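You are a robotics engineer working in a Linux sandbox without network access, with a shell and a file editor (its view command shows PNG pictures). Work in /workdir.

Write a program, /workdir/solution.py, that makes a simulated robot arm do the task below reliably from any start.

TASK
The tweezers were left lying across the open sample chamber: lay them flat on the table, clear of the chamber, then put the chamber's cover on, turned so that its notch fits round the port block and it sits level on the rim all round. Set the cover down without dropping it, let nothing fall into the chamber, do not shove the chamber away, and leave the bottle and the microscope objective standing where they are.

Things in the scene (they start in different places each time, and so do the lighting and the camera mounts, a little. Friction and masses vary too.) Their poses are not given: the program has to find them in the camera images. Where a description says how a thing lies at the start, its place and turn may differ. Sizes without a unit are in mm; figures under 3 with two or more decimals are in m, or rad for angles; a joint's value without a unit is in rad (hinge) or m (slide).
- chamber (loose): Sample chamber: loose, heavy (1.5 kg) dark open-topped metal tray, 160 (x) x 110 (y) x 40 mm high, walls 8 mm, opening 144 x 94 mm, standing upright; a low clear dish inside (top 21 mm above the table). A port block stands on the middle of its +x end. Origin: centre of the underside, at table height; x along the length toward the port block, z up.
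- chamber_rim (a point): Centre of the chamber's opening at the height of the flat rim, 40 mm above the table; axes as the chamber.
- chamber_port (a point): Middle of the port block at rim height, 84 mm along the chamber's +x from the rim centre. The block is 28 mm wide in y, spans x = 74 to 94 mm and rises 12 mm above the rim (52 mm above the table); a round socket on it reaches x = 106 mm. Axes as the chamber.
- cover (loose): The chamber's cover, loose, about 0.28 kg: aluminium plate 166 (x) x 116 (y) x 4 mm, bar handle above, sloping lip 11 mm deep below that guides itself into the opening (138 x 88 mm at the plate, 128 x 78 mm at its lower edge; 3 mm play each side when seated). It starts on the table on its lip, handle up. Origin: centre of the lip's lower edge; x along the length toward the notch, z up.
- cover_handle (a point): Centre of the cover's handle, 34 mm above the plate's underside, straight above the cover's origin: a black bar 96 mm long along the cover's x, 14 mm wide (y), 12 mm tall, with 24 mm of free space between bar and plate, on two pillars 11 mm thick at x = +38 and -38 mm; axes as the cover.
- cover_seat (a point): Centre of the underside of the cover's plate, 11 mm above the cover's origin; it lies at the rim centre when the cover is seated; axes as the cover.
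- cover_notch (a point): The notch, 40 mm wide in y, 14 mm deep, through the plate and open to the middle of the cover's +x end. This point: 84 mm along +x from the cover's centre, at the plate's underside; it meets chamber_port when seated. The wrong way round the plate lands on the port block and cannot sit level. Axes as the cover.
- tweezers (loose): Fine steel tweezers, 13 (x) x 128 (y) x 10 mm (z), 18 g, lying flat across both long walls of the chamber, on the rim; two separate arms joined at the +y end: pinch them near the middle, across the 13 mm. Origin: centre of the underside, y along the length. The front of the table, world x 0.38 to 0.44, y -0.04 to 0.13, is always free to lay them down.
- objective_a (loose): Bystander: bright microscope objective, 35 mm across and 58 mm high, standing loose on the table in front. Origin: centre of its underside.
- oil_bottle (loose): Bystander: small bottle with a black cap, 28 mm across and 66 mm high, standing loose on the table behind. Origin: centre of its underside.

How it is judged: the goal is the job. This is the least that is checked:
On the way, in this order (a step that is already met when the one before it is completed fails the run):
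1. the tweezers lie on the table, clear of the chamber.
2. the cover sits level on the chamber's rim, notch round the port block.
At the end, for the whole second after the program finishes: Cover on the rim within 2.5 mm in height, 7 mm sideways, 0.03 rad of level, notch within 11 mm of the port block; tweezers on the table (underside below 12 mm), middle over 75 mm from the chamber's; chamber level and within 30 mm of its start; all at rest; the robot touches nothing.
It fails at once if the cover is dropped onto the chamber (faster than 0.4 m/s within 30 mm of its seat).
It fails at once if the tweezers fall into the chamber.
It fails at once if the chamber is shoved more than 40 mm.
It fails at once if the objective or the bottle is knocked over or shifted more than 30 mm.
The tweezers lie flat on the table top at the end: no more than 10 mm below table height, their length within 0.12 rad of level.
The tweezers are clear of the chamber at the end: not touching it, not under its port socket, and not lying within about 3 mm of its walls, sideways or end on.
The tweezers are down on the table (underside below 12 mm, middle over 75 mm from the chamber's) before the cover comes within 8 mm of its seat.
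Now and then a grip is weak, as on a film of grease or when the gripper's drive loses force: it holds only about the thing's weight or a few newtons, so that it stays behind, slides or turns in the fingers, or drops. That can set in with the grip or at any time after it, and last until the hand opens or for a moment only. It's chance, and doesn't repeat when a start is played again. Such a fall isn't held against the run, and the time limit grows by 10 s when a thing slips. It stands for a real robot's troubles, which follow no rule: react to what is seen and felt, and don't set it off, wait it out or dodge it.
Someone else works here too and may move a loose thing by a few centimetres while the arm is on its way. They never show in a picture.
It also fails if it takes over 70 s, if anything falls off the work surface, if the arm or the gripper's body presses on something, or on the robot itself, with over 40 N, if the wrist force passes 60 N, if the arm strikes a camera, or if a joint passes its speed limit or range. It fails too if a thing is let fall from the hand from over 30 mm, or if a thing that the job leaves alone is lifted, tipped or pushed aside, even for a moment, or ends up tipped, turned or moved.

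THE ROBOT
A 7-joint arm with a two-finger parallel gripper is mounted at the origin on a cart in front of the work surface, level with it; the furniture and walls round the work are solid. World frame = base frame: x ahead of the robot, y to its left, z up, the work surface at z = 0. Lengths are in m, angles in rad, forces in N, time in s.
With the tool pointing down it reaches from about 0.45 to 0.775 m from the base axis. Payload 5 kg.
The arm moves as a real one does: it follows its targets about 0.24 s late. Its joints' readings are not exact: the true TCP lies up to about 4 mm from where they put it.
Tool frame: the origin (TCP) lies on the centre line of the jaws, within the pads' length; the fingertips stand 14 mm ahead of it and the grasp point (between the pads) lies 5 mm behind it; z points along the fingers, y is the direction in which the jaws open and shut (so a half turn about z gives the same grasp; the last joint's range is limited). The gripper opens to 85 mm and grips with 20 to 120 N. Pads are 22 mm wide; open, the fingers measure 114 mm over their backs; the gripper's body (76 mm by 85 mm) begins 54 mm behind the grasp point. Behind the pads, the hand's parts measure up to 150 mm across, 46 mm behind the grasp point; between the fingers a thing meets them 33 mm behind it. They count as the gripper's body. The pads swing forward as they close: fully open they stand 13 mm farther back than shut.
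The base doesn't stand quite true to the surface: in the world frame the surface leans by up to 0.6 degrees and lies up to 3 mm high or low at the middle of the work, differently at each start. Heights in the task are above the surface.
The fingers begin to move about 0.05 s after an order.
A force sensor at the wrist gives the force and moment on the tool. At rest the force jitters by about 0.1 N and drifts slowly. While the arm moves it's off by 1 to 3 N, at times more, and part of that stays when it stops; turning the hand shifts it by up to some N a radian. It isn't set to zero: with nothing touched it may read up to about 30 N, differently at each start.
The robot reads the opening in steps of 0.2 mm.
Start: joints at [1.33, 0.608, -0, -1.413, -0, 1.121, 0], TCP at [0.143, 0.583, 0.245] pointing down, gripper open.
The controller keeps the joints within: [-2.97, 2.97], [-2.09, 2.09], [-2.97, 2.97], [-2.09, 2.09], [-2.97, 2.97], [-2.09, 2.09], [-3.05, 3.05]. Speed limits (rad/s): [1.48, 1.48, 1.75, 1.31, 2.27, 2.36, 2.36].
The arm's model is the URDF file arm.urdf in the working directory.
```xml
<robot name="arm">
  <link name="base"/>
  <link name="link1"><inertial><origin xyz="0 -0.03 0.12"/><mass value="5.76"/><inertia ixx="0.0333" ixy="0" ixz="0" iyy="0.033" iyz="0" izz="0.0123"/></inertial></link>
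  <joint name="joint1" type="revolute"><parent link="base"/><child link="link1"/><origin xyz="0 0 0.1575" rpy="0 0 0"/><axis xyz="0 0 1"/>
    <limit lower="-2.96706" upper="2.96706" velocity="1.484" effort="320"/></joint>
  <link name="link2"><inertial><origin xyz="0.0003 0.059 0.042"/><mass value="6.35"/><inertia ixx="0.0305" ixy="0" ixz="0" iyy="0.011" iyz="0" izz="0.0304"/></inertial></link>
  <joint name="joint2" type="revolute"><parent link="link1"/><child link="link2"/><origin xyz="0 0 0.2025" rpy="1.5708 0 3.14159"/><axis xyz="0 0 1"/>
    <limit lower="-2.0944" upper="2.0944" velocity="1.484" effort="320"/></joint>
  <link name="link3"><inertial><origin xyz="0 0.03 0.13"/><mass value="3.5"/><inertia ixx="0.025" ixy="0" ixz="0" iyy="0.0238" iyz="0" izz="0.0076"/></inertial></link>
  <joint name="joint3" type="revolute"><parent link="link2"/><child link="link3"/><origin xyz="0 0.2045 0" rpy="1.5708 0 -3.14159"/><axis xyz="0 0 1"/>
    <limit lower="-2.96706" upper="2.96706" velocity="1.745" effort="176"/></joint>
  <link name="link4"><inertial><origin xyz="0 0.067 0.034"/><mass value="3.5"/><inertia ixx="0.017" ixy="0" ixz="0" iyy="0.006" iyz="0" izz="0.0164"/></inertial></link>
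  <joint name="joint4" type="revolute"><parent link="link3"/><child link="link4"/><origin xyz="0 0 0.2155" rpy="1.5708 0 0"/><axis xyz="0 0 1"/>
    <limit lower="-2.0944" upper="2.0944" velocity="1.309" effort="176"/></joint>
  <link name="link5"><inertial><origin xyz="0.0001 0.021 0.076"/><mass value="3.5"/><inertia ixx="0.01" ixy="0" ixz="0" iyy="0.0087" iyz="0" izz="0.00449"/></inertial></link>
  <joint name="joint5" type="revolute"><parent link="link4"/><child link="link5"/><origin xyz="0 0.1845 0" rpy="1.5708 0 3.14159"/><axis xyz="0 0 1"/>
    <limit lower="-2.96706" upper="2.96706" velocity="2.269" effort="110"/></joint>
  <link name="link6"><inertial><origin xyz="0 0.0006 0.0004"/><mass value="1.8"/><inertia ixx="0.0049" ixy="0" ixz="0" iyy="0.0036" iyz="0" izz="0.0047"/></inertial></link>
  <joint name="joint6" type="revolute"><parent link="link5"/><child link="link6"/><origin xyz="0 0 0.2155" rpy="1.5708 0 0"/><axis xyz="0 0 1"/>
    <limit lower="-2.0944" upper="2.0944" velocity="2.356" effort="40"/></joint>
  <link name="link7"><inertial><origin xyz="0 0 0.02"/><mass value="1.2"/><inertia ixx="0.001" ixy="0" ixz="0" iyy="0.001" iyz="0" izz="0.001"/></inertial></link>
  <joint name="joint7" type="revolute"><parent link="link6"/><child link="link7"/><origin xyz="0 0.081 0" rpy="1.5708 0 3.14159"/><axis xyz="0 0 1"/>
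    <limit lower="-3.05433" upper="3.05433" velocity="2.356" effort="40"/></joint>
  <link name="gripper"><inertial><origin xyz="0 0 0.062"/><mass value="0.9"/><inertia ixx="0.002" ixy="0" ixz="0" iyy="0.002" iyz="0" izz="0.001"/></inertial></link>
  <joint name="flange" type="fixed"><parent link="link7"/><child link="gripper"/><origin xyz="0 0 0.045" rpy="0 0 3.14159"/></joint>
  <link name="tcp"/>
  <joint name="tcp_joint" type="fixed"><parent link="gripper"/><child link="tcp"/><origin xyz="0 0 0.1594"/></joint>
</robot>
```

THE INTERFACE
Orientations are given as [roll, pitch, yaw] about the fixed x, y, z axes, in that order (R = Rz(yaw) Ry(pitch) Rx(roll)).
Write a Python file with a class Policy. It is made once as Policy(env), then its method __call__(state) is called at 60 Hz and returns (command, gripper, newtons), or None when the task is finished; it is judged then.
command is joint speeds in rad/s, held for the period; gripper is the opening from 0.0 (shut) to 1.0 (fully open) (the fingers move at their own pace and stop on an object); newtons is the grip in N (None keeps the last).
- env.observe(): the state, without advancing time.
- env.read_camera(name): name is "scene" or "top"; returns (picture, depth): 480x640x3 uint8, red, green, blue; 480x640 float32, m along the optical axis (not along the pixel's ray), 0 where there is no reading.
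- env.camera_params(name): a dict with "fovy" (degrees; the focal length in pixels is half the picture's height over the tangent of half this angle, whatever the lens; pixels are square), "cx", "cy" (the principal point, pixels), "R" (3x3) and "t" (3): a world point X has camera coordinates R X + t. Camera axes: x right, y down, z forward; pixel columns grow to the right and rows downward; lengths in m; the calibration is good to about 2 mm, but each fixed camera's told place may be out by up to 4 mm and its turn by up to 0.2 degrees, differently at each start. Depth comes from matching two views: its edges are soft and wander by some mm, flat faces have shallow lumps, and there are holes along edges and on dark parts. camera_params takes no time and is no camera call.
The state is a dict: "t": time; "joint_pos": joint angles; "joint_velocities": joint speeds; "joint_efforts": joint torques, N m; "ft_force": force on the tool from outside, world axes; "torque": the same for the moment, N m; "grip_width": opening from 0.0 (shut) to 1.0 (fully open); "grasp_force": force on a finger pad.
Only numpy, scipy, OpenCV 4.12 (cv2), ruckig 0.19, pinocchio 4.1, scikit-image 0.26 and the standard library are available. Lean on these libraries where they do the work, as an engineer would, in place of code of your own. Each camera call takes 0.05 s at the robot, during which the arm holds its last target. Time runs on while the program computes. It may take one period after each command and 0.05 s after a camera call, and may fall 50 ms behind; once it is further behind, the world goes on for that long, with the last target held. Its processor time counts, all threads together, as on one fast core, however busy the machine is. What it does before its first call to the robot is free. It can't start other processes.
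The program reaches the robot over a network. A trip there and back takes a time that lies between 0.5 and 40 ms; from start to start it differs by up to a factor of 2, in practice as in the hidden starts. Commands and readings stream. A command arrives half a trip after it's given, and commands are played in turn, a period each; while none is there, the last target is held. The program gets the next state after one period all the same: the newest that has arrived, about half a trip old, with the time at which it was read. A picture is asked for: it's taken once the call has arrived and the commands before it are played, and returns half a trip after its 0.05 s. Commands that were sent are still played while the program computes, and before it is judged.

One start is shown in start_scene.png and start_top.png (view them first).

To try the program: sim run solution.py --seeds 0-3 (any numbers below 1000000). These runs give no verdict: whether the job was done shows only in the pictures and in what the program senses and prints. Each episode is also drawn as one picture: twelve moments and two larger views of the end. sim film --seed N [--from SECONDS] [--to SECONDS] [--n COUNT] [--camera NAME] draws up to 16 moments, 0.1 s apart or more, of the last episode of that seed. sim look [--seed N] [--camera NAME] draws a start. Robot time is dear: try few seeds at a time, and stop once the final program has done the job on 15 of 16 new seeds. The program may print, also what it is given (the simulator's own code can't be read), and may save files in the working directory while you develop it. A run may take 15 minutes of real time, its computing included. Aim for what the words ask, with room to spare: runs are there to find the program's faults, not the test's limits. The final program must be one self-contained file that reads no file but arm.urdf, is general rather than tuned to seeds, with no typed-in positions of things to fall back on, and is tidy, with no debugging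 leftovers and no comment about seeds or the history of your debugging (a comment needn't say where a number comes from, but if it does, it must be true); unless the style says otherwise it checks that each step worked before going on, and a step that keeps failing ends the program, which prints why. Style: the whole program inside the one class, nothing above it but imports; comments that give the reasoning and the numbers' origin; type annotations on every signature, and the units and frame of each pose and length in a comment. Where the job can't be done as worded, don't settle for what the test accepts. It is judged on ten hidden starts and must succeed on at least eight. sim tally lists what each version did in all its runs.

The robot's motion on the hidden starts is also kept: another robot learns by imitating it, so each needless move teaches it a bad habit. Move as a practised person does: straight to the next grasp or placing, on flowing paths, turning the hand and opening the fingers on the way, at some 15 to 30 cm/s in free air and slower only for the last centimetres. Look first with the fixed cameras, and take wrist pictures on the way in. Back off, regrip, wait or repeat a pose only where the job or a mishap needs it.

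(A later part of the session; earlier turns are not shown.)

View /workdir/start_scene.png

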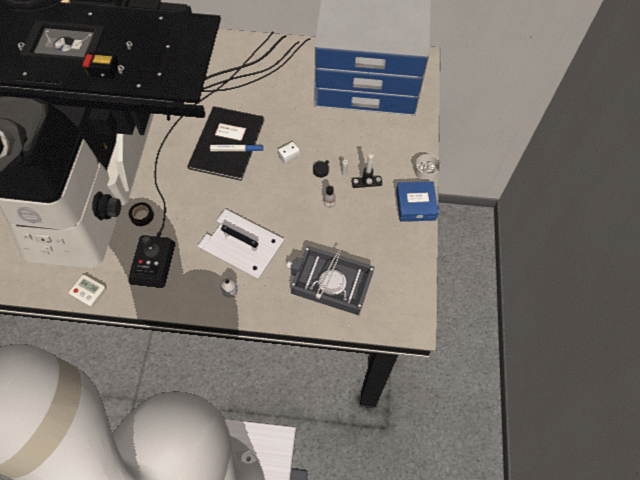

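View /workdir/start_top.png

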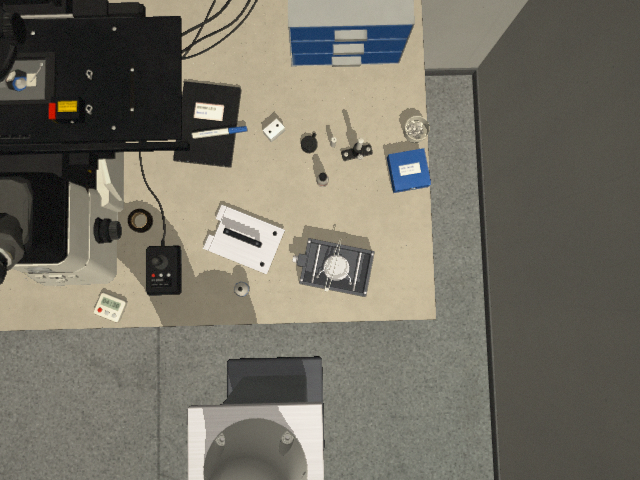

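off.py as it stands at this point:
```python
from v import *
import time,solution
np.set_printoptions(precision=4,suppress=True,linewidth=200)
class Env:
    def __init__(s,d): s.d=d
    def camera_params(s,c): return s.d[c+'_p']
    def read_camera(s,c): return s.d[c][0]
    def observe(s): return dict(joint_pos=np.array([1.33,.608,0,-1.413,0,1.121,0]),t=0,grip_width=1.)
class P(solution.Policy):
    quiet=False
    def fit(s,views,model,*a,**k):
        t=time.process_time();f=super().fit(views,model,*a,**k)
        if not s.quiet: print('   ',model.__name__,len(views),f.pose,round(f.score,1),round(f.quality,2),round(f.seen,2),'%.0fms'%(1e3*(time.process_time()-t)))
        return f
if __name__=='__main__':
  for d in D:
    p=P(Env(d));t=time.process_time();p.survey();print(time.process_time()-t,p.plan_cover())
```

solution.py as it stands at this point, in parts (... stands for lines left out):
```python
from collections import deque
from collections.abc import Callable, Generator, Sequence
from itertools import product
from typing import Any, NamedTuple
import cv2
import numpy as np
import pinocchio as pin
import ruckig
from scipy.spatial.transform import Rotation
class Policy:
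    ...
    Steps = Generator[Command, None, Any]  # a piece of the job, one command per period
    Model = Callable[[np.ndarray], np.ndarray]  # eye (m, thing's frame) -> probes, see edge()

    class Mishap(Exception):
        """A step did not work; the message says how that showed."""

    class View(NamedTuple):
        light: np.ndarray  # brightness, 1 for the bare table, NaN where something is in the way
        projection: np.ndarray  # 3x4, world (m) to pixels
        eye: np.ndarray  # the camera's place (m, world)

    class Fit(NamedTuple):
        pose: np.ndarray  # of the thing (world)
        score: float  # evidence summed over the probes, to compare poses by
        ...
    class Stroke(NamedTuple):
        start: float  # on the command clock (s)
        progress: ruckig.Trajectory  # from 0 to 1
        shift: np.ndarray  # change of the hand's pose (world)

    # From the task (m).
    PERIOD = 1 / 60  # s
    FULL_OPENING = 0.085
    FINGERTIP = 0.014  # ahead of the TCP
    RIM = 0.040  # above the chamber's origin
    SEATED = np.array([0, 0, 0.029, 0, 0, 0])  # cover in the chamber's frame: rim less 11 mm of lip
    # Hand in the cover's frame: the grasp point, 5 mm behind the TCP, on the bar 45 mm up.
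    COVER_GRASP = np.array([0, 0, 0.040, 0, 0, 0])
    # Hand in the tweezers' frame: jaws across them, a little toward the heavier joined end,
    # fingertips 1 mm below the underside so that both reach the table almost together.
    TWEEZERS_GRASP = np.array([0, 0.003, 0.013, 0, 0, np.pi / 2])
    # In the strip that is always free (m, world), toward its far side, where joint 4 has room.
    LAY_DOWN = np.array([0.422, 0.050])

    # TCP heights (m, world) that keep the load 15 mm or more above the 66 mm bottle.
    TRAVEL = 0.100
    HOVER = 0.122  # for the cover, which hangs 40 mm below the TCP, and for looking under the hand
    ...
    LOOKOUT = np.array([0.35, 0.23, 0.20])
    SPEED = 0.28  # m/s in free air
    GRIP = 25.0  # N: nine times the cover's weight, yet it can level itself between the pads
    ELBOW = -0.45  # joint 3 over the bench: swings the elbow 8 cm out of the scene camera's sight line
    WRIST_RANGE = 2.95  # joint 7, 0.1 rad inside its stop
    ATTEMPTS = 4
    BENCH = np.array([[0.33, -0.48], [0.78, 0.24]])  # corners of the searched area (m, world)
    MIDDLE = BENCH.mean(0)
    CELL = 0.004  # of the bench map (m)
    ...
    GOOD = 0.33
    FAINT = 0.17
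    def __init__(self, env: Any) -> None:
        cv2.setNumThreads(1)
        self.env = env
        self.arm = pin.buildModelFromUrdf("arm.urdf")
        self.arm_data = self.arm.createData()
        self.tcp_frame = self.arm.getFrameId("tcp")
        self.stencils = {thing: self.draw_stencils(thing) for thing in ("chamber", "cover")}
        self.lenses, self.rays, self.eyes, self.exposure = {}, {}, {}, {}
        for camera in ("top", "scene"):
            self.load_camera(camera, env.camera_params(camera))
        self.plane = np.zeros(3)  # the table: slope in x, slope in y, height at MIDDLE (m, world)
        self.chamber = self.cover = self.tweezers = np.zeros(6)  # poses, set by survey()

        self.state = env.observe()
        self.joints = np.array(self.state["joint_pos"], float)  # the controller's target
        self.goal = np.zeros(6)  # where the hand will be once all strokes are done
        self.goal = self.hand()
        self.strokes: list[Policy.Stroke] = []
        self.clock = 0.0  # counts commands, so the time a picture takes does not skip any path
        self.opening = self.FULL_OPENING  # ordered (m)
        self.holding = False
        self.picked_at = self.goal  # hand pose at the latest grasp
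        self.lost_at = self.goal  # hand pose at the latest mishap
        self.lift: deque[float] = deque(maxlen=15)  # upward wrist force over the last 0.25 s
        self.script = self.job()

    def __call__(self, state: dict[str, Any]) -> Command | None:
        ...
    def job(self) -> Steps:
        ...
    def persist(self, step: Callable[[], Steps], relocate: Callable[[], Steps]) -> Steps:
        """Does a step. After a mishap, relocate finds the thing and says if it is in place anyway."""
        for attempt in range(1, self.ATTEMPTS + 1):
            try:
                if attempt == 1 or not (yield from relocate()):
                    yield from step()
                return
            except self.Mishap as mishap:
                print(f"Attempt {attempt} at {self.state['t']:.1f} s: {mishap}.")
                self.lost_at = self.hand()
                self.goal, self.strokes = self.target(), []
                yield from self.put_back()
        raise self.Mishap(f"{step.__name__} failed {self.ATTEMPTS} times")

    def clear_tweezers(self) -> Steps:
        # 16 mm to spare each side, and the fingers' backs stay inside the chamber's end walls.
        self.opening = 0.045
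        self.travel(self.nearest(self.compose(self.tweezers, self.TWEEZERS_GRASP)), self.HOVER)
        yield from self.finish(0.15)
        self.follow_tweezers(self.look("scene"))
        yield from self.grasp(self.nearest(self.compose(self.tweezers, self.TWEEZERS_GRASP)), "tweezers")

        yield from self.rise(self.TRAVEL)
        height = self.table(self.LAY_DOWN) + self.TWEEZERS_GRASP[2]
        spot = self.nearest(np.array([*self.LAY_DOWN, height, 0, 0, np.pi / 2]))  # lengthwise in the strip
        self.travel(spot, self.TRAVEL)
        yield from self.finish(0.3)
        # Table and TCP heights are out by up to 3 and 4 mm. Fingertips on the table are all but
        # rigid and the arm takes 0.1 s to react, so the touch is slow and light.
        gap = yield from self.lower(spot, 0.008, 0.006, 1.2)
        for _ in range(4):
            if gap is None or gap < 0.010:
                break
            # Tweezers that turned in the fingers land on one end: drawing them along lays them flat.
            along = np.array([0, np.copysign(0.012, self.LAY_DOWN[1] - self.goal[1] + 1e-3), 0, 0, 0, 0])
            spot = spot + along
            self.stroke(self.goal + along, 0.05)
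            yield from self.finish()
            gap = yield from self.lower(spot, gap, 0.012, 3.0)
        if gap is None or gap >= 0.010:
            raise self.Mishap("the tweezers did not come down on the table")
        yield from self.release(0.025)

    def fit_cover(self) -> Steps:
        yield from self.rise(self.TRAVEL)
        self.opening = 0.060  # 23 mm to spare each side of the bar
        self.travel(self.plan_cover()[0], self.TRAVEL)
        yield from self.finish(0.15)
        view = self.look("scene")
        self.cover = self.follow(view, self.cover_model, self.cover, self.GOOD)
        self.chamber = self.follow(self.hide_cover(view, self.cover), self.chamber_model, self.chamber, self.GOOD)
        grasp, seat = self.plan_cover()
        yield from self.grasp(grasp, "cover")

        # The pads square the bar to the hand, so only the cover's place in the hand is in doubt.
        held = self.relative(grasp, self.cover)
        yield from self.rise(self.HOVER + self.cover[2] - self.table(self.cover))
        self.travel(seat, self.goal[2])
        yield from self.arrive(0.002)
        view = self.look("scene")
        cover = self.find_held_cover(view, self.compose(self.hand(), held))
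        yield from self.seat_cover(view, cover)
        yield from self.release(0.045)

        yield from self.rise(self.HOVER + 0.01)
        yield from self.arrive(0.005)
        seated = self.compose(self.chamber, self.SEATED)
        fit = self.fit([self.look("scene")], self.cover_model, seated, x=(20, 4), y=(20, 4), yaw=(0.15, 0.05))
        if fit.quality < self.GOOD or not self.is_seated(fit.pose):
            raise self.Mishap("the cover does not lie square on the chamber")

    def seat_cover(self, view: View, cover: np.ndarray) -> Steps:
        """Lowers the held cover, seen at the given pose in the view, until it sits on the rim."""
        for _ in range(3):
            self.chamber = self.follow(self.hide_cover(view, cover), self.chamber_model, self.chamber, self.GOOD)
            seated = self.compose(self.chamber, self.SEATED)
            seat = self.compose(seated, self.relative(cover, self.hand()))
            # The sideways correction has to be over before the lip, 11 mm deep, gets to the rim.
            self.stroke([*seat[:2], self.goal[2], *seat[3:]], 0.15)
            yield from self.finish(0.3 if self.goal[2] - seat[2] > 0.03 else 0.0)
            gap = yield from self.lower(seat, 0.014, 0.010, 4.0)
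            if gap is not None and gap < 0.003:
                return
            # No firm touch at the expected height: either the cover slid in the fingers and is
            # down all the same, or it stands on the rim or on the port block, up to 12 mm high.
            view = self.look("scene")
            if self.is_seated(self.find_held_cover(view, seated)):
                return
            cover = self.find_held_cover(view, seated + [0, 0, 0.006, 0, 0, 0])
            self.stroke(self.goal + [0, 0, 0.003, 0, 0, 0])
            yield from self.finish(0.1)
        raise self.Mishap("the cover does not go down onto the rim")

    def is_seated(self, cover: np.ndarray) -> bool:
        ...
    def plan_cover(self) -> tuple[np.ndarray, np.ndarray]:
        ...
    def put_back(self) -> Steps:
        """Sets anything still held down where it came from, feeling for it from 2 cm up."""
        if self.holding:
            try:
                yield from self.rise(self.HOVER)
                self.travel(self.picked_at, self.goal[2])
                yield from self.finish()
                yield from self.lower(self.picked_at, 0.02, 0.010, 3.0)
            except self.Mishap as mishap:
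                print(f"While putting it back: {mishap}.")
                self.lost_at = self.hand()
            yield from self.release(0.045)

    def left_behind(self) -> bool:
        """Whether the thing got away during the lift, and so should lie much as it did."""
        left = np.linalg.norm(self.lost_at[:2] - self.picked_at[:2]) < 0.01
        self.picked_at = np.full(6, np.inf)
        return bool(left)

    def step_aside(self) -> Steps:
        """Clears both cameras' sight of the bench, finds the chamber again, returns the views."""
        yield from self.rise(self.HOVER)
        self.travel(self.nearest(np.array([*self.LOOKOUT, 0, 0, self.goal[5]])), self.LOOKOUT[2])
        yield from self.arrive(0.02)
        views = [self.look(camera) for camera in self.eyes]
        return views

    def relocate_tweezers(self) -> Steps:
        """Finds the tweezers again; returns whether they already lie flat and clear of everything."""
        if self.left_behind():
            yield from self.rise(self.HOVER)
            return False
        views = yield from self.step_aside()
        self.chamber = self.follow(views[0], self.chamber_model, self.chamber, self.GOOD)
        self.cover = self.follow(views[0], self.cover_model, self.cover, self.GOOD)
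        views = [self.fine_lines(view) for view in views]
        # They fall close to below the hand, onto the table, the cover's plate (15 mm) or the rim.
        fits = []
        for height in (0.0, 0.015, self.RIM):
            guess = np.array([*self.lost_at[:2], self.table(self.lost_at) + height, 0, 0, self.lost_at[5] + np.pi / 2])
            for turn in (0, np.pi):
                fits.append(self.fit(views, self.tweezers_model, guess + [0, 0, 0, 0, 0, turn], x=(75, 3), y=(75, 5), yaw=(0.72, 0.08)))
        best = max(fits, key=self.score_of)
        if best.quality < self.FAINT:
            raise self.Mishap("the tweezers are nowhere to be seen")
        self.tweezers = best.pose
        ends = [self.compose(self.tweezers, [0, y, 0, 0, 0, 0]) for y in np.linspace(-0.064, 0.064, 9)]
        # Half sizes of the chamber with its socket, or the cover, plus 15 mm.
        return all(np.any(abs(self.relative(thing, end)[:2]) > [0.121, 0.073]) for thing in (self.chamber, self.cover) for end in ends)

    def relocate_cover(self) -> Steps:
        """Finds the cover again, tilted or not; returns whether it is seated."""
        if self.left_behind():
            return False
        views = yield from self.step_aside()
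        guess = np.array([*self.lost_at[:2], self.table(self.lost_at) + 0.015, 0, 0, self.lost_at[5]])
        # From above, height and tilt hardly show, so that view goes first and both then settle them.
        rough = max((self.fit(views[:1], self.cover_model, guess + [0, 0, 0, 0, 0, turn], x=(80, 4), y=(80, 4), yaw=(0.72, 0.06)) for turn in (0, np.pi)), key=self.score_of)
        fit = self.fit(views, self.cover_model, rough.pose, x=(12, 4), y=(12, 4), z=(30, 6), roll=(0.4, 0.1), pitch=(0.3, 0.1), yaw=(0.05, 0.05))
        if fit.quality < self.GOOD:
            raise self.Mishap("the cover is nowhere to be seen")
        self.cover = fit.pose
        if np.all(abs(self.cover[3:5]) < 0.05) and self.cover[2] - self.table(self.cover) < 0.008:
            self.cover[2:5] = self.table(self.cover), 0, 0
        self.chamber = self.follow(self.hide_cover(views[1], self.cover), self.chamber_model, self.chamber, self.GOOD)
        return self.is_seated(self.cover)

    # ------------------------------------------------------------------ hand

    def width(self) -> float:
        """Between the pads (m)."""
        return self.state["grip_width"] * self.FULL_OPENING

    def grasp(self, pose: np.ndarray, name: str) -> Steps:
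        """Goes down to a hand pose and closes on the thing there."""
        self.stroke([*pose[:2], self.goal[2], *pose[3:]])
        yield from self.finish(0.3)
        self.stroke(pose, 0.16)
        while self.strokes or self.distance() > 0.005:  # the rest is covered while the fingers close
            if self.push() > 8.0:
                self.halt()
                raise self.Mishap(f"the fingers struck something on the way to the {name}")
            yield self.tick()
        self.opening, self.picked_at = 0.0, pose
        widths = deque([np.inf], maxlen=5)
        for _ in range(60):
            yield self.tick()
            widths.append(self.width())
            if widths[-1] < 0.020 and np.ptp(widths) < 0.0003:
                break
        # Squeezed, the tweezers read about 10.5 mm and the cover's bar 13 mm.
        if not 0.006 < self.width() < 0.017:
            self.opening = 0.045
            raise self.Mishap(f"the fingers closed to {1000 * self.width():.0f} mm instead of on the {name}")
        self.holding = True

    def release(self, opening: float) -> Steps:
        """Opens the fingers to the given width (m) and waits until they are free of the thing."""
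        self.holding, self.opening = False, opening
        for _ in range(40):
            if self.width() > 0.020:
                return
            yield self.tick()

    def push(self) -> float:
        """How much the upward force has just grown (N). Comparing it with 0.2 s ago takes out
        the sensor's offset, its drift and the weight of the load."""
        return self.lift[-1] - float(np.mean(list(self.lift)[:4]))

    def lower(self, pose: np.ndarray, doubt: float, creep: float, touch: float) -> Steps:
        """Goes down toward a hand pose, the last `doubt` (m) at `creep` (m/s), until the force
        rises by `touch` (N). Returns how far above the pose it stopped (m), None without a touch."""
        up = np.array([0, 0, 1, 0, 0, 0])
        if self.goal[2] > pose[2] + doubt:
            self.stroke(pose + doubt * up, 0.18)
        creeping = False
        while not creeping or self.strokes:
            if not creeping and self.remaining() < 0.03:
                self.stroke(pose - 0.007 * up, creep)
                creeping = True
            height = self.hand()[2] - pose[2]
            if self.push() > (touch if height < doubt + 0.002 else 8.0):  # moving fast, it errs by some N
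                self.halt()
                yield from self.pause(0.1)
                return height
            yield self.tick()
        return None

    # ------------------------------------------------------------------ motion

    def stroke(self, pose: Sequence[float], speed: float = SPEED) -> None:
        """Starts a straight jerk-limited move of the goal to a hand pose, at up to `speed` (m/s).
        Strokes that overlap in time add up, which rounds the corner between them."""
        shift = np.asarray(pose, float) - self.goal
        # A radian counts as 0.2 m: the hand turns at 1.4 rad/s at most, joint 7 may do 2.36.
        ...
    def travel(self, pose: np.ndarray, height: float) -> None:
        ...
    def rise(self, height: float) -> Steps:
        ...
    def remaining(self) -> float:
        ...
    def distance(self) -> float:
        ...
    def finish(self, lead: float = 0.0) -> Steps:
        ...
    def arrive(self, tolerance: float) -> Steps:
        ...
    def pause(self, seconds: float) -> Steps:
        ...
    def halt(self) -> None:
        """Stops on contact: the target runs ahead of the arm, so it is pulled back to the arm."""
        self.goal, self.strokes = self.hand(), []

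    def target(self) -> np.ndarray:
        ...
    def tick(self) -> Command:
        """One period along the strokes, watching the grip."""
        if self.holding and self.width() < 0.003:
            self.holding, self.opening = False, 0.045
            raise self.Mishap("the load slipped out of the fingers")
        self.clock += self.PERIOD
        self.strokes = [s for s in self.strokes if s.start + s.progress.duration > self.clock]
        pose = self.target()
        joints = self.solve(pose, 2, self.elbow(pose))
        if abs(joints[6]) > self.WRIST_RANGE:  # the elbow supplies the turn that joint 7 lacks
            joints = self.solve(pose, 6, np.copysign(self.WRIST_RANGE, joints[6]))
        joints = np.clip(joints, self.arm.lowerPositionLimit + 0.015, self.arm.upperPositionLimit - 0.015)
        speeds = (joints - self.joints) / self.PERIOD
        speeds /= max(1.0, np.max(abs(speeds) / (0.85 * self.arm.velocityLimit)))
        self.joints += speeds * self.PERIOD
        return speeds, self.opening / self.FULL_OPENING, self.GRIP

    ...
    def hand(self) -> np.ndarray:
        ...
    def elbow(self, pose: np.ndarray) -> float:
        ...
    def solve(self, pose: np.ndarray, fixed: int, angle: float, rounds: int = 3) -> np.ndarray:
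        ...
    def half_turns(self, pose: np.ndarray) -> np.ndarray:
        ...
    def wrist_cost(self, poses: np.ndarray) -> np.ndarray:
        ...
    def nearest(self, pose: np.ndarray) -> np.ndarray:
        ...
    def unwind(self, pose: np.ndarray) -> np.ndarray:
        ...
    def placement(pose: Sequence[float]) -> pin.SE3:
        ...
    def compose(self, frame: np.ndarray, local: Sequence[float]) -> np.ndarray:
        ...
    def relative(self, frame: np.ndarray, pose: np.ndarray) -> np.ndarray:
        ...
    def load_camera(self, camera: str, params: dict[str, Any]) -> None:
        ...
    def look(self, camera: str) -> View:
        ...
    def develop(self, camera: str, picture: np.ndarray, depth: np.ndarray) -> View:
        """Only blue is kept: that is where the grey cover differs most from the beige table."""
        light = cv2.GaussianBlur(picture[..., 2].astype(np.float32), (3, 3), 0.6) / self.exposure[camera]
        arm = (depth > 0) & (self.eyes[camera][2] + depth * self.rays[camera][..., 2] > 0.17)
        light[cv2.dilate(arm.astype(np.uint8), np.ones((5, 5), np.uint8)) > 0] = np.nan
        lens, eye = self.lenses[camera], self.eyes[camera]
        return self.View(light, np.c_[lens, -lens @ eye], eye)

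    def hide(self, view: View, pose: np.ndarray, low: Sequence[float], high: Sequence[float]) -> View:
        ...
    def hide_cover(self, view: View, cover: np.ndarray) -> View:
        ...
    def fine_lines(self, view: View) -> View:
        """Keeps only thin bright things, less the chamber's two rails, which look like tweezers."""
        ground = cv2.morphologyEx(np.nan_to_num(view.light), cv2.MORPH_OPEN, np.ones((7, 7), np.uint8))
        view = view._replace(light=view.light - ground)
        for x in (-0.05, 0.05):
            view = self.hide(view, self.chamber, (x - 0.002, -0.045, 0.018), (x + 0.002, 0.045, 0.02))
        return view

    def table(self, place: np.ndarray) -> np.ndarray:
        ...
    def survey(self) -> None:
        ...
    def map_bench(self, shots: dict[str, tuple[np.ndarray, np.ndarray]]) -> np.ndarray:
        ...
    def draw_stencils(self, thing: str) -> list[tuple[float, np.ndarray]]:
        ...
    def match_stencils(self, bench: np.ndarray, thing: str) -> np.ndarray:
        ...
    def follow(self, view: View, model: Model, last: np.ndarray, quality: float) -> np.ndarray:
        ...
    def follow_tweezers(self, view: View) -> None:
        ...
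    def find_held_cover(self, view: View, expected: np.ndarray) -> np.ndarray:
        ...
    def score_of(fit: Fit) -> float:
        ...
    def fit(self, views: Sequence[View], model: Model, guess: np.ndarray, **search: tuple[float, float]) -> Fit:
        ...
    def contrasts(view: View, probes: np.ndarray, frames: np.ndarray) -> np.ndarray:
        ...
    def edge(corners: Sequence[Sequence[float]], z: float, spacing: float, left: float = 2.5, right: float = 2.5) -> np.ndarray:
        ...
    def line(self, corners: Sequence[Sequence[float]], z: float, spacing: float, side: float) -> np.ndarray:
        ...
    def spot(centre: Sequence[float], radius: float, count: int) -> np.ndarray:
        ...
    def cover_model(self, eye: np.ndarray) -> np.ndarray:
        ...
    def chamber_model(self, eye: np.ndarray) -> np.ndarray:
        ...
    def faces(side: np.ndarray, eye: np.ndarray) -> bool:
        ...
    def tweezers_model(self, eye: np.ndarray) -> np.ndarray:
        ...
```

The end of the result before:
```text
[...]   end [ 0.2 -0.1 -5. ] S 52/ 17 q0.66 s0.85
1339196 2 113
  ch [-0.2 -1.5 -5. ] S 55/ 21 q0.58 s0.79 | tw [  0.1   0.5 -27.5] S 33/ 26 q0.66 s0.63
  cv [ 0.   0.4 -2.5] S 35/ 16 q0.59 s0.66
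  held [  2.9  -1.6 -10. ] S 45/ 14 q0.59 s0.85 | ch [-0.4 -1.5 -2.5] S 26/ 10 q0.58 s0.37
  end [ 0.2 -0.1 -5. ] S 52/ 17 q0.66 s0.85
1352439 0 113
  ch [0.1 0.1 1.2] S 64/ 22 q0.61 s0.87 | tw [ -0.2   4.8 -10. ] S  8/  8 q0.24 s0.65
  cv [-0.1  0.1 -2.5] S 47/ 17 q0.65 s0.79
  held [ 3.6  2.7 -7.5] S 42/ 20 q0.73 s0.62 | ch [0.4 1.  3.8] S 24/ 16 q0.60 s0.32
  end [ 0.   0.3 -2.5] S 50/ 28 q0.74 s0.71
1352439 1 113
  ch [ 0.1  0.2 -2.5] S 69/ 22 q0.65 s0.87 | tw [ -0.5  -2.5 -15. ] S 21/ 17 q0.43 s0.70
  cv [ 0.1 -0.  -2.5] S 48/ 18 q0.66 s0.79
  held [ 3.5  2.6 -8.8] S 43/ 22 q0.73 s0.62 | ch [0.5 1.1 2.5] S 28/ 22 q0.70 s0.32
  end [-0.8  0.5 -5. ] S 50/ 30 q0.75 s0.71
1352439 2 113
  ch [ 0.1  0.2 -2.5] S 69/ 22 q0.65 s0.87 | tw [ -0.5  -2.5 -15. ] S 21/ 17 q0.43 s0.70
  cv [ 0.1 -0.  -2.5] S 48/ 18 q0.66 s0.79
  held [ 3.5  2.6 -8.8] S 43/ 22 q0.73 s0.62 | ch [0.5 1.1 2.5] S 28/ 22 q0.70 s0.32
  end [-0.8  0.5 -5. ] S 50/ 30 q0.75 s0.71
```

```bash
cd /workdir; python - <<'E'
s=open('solution.py').read()
def R(a,b):
    global s
    assert s.count(a)==1,(s.count(a),a); s=s.replace(a,b)
def between(a,b,new):
    global s
    i=s.index(a);j=s.index(b,i);s=s[:i]+new+s[j:]
R("# brightness, 1 for the bare table, NaN","# log brightness, about 0 for the bare table, NaN")
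R('''beige table."""
        light = cv2.GaussianBlur(picture[..., 2].astype(np.float32), (3, 3), 0.6) / self.exposure[camera]
''','''beige table.
        The logarithm keeps an edge as strong in the arm's shadow as outside it."""
        blue = cv2.GaussianBlur(picture[..., 2].astype(np.float32), (3, 3), 0.6)
        light = np.log(blue / self.exposure[camera] + 0.15)  # the floor keeps noise in the blacks small
''')
R("np.nan_to_num(view.light)","np.nan_to_num(view.light, nan=-2)")
R('''    # fingertips 1 mm below the underside so that both reach the table almost together.
    TWEEZERS_GRASP = np.array([0, 0.003, 0.013, 0, 0, np.pi / 2])''','''    # fingertips 1.5 mm short of the underside so that the tweezers mostly reach the table first.
    TWEEZERS_GRASP = np.array([0, 0.003, 0.0155, 0, 0, np.pi / 2])''')
R("    FINGERTIP = 0.014  # ahead of the TCP\n","")
R('''        self.lost_at = self.goal  # hand pose at the latest mishap
''','''        self.let_go_at: np.ndarray | None = None  # hand pose where that grasp ended, once it has
''')
R('''                self.lost_at = self.hand()
                self.goal, self.strokes''','''                self.goal, self.strokes''')
R('''                self.lost_at = self.hand()
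''','''                self.goal, self.strokes = self.target(), []
''')
R('''        for attempt in range(1, self.ATTEMPTS + 1):
''','''        self.let_go_at = None
        for attempt in range(1, self.ATTEMPTS + 1):
''')
R('''            self.holding, self.opening = False, 0.045
''','''            self.holding, self.opening, self.let_go_at = False, 0.045, self.hand()
''')
R('''        self.holding, self.opening = False, opening
''','''        self.holding, self.opening, self.let_go_at = False, opening, self.hand()
''')
between("        yield from self.rise(self.TRAVEL)\n        height","    def fit_cover",'''        heel = np.sign(self.relative(self.goal, self.compose(self.tweezers, [0, 0.06, 0, 0, 0, 0]))[0])

        yield from self.rise(self.TRAVEL)
        height = self.table(self.LAY_DOWN) + self.TWEEZERS_GRASP[2]
        spot = self.nearest(np.array([*self.LAY_DOWN, height, 0, 0, np.pi / 2]))  # lengthwise in the strip
        spot[4] = 0.035 * heel  # the joined end leads by 2 mm: it gives, and so makes the touch soft
        self.travel(spot, self.TRAVEL)
        yield from self.finish(0.3)
        # With the table and the TCP out by up to 3 and 4 mm the fingertips may still land first.
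        gap = yield from self.lower(spot, 0.0065)
        for _ in range(4):
            if gap is None or gap < 0.010:
                break
            # Tweezers that turned in the fingers land on one end: drawing them along lays them flat.
            spot[1] += 0.010
            self.stroke([*spot[:2], *self.goal[2:]], 0.05)
            yield from self.finish()
            gap = yield from self.lower(spot, 0.0065, gap, 3.0)
        if gap is None or gap >= 0.010:
            raise self.Mishap("the tweezers did not come down on the table")
        yield from self.release(0.025)

''')
R("self.TWEEZERS_GRASP)), \"tweezers\")\n\n","self.TWEEZERS_GRASP)), \"tweezers\")\n")
R("self.lower(seat, 0.014, 0.010, 4.0)","self.lower(seat, 0.002, 0.014)")
R("self.lower(self.picked_at, 0.02, 0.010, 3.0)","self.lower(self.picked_at, 0.002, 0.020)")
between("    def lower(","    # ------------------------------------------------------------------ motion",'''    def lower(self, pose: np.ndarray, firm: float, soft: float = 0.0, touch: float = 1.2) -> Steps:
        """Goes down toward a hand pose until the force rises by `touch` (N). Returns how far above
        the pose that was (m), or None if there was no touch down to 6 mm below it.

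        A square landing builds up some 100 N per mm and the arm takes 0.1 s to react, so it creeps
        at 4 mm/s from `firm` (m) above the pose. A load that lands on one edge turns in the fingers,
        so 12 mm/s will do from `soft` (m) above it.
        """
        slow = max(firm, soft)
        for level, speed in ((slow + 0.001, 0.18), (firm, 0.012), (-0.006, 0.004)):
            if self.goal[2] > pose[2] + level:
                self.stroke(pose + [0, 0, level, 0, 0, 0], speed)
            while self.remaining() > 0.03:
                height = self.hand()[2] - pose[2]
                if self.push() > (touch if height < slow + 0.003 else 8.0):  # it errs by some N at speed
                    self.halt()
                    return height
                yield self.tick()
        return None

''')
R('''        while self.strokes or self.distance() > 0.005:  # the rest is covered while the fingers close
            if self.push()''','''        for _ in range(round((self.remaining() + 1.0) / self.PERIOD)):
            if self.distance() < 0.005:  # the rest is covered while the fingers close
                break
            if self.push()''')
R('''            yield self.tick()
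        self.opening, self.picked_at = 0.0, pose
''','''            yield self.tick()
        else:
            raise self.Mishap(f"the hand does not reach the {name}")
        self.opening, self.picked_at, self.let_go_at = 0.0, pose, None
''')
between("    def left_behind","    # ------------------------------------------------------------------ hand",'''    def left_behind(self) -> bool:
        """Whether the thing got away during the lift, and so should lie much as it did."""
        if self.let_go_at is None or np.linalg.norm(self.let_go_at[:2] - self.picked_at[:2]) > 0.01:
            return False
        self.let_go_at = None  # good for one try; if that fails as well, it takes a proper look
        return True

    def last_place(self, thing: np.ndarray, grasp: np.ndarray) -> np.ndarray:
        """Where to look for a thing (pose, on the table): below where the hand lost it, else where it was."""
        if self.let_go_at is not None:
            thing = self.let_go_at - grasp
        return np.array([*thing[:2], self.table(thing), 0, 0, thing[5]])

    def step_aside(self) -> Steps:
        """Clears both cameras' sight of the bench and returns their views, top first."""
        yield from self.rise(self.HOVER)
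        self.travel(self.nearest(np.array([*self.LOOKOUT, 0, 0, self.goal[5]])), self.LOOKOUT[2])
        yield from self.arrive(0.02)
        return [self.look(camera) for camera in ("top", "scene")]

    def relocate_tweezers(self) -> Steps:
        """Finds the tweezers again; returns whether they already lie flat and clear of everything."""
        if self.left_behind():
            yield from self.rise(self.HOVER)
            return False
        views = yield from self.step_aside()
        self.chamber = self.follow(views[0], self.chamber_model, self.chamber, self.GOOD)
        self.cover = self.follow(views[0], self.cover_model, self.cover, self.GOOD)
        views = [self.fine_lines(view) for view in views]
        place = self.last_place(self.tweezers, self.TWEEZERS_GRASP)
        # They lie on the table, on the cover's plate (15 mm) or on the rim, either way round.
        guesses = [place + [0, 0, z, 0, 0, turn] for z in (0.0, 0.015, self.RIM) for turn in (0, np.pi)]
        best = max((self.fit(views, self.tweezers_model, guess, x=(75, 3), y=(75, 5), yaw=(0.72, 0.08)) for guess in guesses), key=self.score_of)
        if best.quality < self.FAINT or best.seen < 0.5:
            raise self.Mishap("the tweezers are nowhere to be seen")
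        self.tweezers = best.pose
        along = [self.compose(self.tweezers, [0, y, 0, 0, 0, 0]) for y in np.linspace(-0.064, 0.064, 9)]
        clear = [0.121, 0.073]  # half sizes of the chamber with its socket, or of the cover, plus 15 mm
        return all(np.any(abs(self.relative(thing, point)[:2]) > clear) for thing in (self.chamber, self.cover) for point in along)

    def relocate_cover(self) -> Steps:
        """Finds the cover again, tilted or not; returns whether it is seated."""
        if self.left_behind():
            return False
        top, scene = yield from self.step_aside()
        place = self.last_place(self.cover, self.COVER_GRASP)
        # From above, height and tilt hardly show, so that view goes first and both then settle them.
        guesses = [place + [0, 0, 0.018, 0, 0, turn] for turn in (0, np.pi)]
        rough = max((self.fit([top], self.cover_model, guess, x=(88, 4), y=(88, 4), yaw=(0.72, 0.06)) for guess in guesses), key=self.score_of)
        fit = self.fit([top, scene], self.cover_model, rough.pose, x=(12, 4), y=(12, 4), z=(24, 6), roll=(0.4, 0.1), pitch=(0.3, 0.1), yaw=(0.05, 0.05))
        if fit.quality < self.GOOD or fit.seen < 0.5:
            raise self.Mishap("the cover is nowhere to be seen")
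        self.cover = fit.pose
        if np.all(abs(self.cover[3:5]) < 0.06) and self.cover[2] - self.table(self.cover) < 0.008:
            self.cover[2:5] = self.table(self.cover), 0, 0
        self.chamber = self.follow(self.hide_cover(scene, self.cover), self.chamber_model, self.chamber, self.GOOD)
        return self.is_seated(self.cover)

''')
s=s.replace("yield from self.finish(0.15)","yield from self.finish(0.1)")
open('solution.py','w').write(s)
s=open('dbg.txt').read()
R("if r is None:","if r is None or st['t'] > 68:\n            r = None")
R("lower(s, *a):","lower(s, *a, **k):");R("super().lower(*a)","super().lower(*a, **k)")
open('dbg.txt','w').write(s)
E
python off.py | grep tweez; cat solution.py dbg.txt > dev.py; sim run dev.py --seeds 3-6
```

```text
    tweezers_model 2 [ 0.5914 -0.2462  0.0389  0.      0.      1.5473] 47.8 0.36 1.0 28ms
    tweezers_model 2 [ 0.5786 -0.2459  0.0389  0.      0.     -1.6006] 43.8 0.34 1.0 28ms
    tweezers_model 2 [ 0.6223 -0.0791  0.0418  0.      0.     -0.194 ] 41.5 0.33 1.0 34ms
    tweezers_model 2 [ 0.6245 -0.0676  0.0418  0.      0.      2.9508] 36.1 0.3 1.0 33ms
    tweezers_model 2 [ 0.5447 -0.2781  0.0399  0.      0.      1.0039] 41.9 0.33 1.0 32ms
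    tweezers_model 2 [ 0.541  -0.276   0.0399  0.      0.      4.1487] 33.0 0.29 1.0 32ms
    tweezers_model 2 [ 0.5843 -0.0713  0.0406  0.      0.      0.4042] 43.6 0.36 0.92 32ms
    tweezers_model 2 [ 0.5831 -0.0686  0.0406  0.      0.      3.5489] 37.7 0.33 0.92 31ms
    tweezers_model 2 [ 0.4772 -0.346   0.0378  0.      0.      0.0377] 37.2 0.32 0.97 29ms
    tweezers_model 2 [ 0.4768 -0.3312  0.0378  0.      0.      3.1762] 32.0 0.29 0.96 29ms
    tweezers_model 2 [ 0.602  -0.0409  0.0412  0.      0.      0.2844] 23.0 0.24 1.0 27ms
    tweezers_model 2 [ 0.5978 -0.0247  0.0412  0.      0.      3.4385] 20.0 0.22 1.0 26ms
    tweezers_model 2 [ 0.5785 -0.033   0.0405  0.      0.      0.1658] 27.5 0.26 1.0 30ms
    tweezers_model 2 [ 0.5769 -0.0203  0.0405  0.      0.      3.323 ] 26.9 0.26 1.0 28ms
    tweezers_model 2 [ 0.4727 -0.1601  0.0388  0.      0.      0.6323] 36.1 0.3 1.0 28ms
    tweezers_model 2 [ 0.4686 -0.154   0.0388  0.      0.      3.7707] 25.8 0.25 1.0 28ms
seed 3: ran (21.61 s, 0.46 s of it while the program computed)
  peaks (forces smoothed over 0.04 s; joint_speed as a share of its limit): {'wrist_N': 7.54, 'joint_speed': 0.7}; upsets: ['cover was moved 25 mm at 2.6 s']
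  printed:
    /workdir/data/r1347080.pkl
    4.27 chamb d [1 0 0 0 0 6] S63 q0.67 s0.754.27 chamb d [1 0 0 0 0 8] S63 q0.67 s0.75
    4.27 tweez d [ 3  1  0  0  0 -8] S5 q0.22 s0.514.27 tweez d [  -6   -7    0    0    0 -135] S15 q0.34 s0.69
    9.57 lower gap 3.8
    11.33 cover d [ 4 -1  0  0  0 29] S-7 q0.00 s0.5011.33 cover d [-14  20   0   0   0  -8] S23 q0.48 s0.57
    11.33 chamb d [0 1 0 0 0 2] S85 q0.68 s1.0011.33 chamb d [0 0 0 0 0 0] S85 q0.68 s1.00
    16.83 cover d [ 2 -1  0  0  0  0] S22 q0.37 s0.77
    16.83 cover d [  0   0   0   0 -11   0] S22 q0.37 s0.77
    16.83 chamb d [ 1 -1  0  0  0 -5] S28 q0.62 s0.3816.83 chamb d [ 1 -1  0  0  0 -8] S28 q0.62 s0.38
    19.18 lower gap 0.7
    20.30 cover d [ 0  0  0  0  0 -6] S42 q0.60 s0.76
    Done: the tweezers are on the table and the cover is seated.
seed 4: ran (19.85 s, 0.38 s of it while the program computed)
  peaks (forces smoothed over 0.04 s; joint_speed as a share of its limit): {'wrist_N': 7.66, 'joint_speed': 0.75}
  printed:
    /workdir/data/r1323635.pkl
    3.51 chamb d [0 0 0 0 0 3] S57 q0.61 s0.773.51 chamb d [0 0 0 0 0 0] S57 q0.61 s0.77
    3.51 tweez d [  1   0   0   0   0 -29] S9 q0.29 s0.573.51 tweez d [  2  -1   0   0   0 -79] S10 q0.31 s0.57
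    8.08 lower gap 3.1
    11.05 cover d [1 0 0 0 0 8] S36 q0.59 s0.6811.05 cover d [1 0 0 0 0 7] S36 q0.59 s0.68
    11.05 chamb d [2 1 0 0 0 4] S9 q0.70 s0.1111.05 chamb d [ -1   1   0   0   0 -23] S12 q0.65 s0.15
    15.20 cover d [-2  3  0  0  0  0] S26 q0.53 s0.56
    15.20 cover d [  11    3    0    0 -240    0] S26 q0.55 s0.54
    15.20 chamb d [ 1  0  0  0  0 -1] S14 q0.63 s0.1915.20 chamb d [1 0 0 0 0 0] S14 q0.63 s0.19
    17.44 lower gap 1.3
    18.54 cover d [0 0 0 0 0 0] S40 q0.62 s0.71
    Done: the tweezers are on the table and the cover is seated.
seed 5: ran (22.15 s, 0.38 s of it while the program computed)
  peaks (forces smoothed over 0.04 s; joint_speed as a share of its limit): {'wrist_N': 6.94, 'joint_speed': 0.59}
  printed:
    /workdir/data/r1347500.pkl
    4.36 chamb d [ 0  0  0  0  0 -3] S68 q0.70 s0.774.36 chamb d [ 0 -1  0  0  0  0] S68 q0.70 s0.77
    4.36 tweez d [ 0 -1  0  0  0 -2] S21 q0.48 s0.604.36 tweez d [ 0 -1  0  0  0 -4] S21 q0.48 s0.60
    9.98 lower gap 2.2
    11.77 cover d [0 0 0 0 0 2] S37 q0.65 s0.6211.77 cover d [0 1 0 0 0 0] S37 q0.64 s0.62
    11.77 chamb d [0 0 0 0 0 3] S89 q0.71 s1.0011.77 chamb d [0 0 0 0 0 4] S89 q0.71 s1.00
    17.46 cover d [6 1 0 0 0 0] S40 q0.74 s0.58
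    17.46 cover d [-3  0  0  0 64  0] S41 q0.75 s0.58
    17.46 chamb d [ 2 -1  0  0  0 -8] S21 q0.77 s0.2117.46 chamb d [ 0  3  0  0  0 19] S22 q0.62 s0.30
    19.73 lower gap 1.4
    20.84 cover d [-1 -1  0  0  0  0] S46 q0.72 s0.67
    Done: the tweezers are on the table and the cover is seated.
seed 6: ran (19.56 s, 0.37 s of it while the program computed)
  peaks (forces smoothed over 0.04 s; joint_speed as a share of its limit): {'wrist_N': 6.8, 'joint_speed': 0.57}
  printed:
    /workdir/data/r1361125.pkl
    3.58 chamb d [0 0 0 0 0 4] S58 q0.62 s0.773.58 chamb d [0 0 0 0 0 4] S58 q0.62 s0.77
    3.58 tweez d [  0   0   0   0   0 -22] S14 q0.36 s0.593.58 tweez d [  0   0   0   0   0 -23] S14 q0.36 s0.59
    8.24 lower gap 3.2
    10.71 cover d [ 0  0  0  0  0 -2] S46 q0.62 s0.8110.71 cover d [0 1 0 0 0 4] S46 q0.61 s0.82
    10.71 chamb d [  2  -2   0   0   0 -14] S8 q0.68 s0.1010.71 chamb d [   3   -6    0    0    0 -105] S9 q0.62 s0.11
    14.64 cover d [2 1 0 0 0 0] S37 q0.68 s0.59
    14.64 cover d [0 0 0 0 8 0] S37 q0.68 s0.59
    14.64 chamb d [ 1  1  0  0  0 11] S24 q0.62 s0.3214.64 chamb d [ 1  1  0  0  0 11] S24 q0.63 s0.31
    17.11 lower gap 0.3
    18.24 cover d [ 1 -1  0  0  0 -9] S46 q0.69 s0.71
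    Done: the tweezers are on the table and the cover is seated.
seed 3 drawn, picture: /workdir/pics/film_19_3.png
seed 4 drawn, picture: /workdir/pics/film_19_4.png
seed 5 drawn, picture: /workdir/pics/film_19_5.png
seed 6 drawn, picture: /workdir/pics/film_19_6.png
4 run
```

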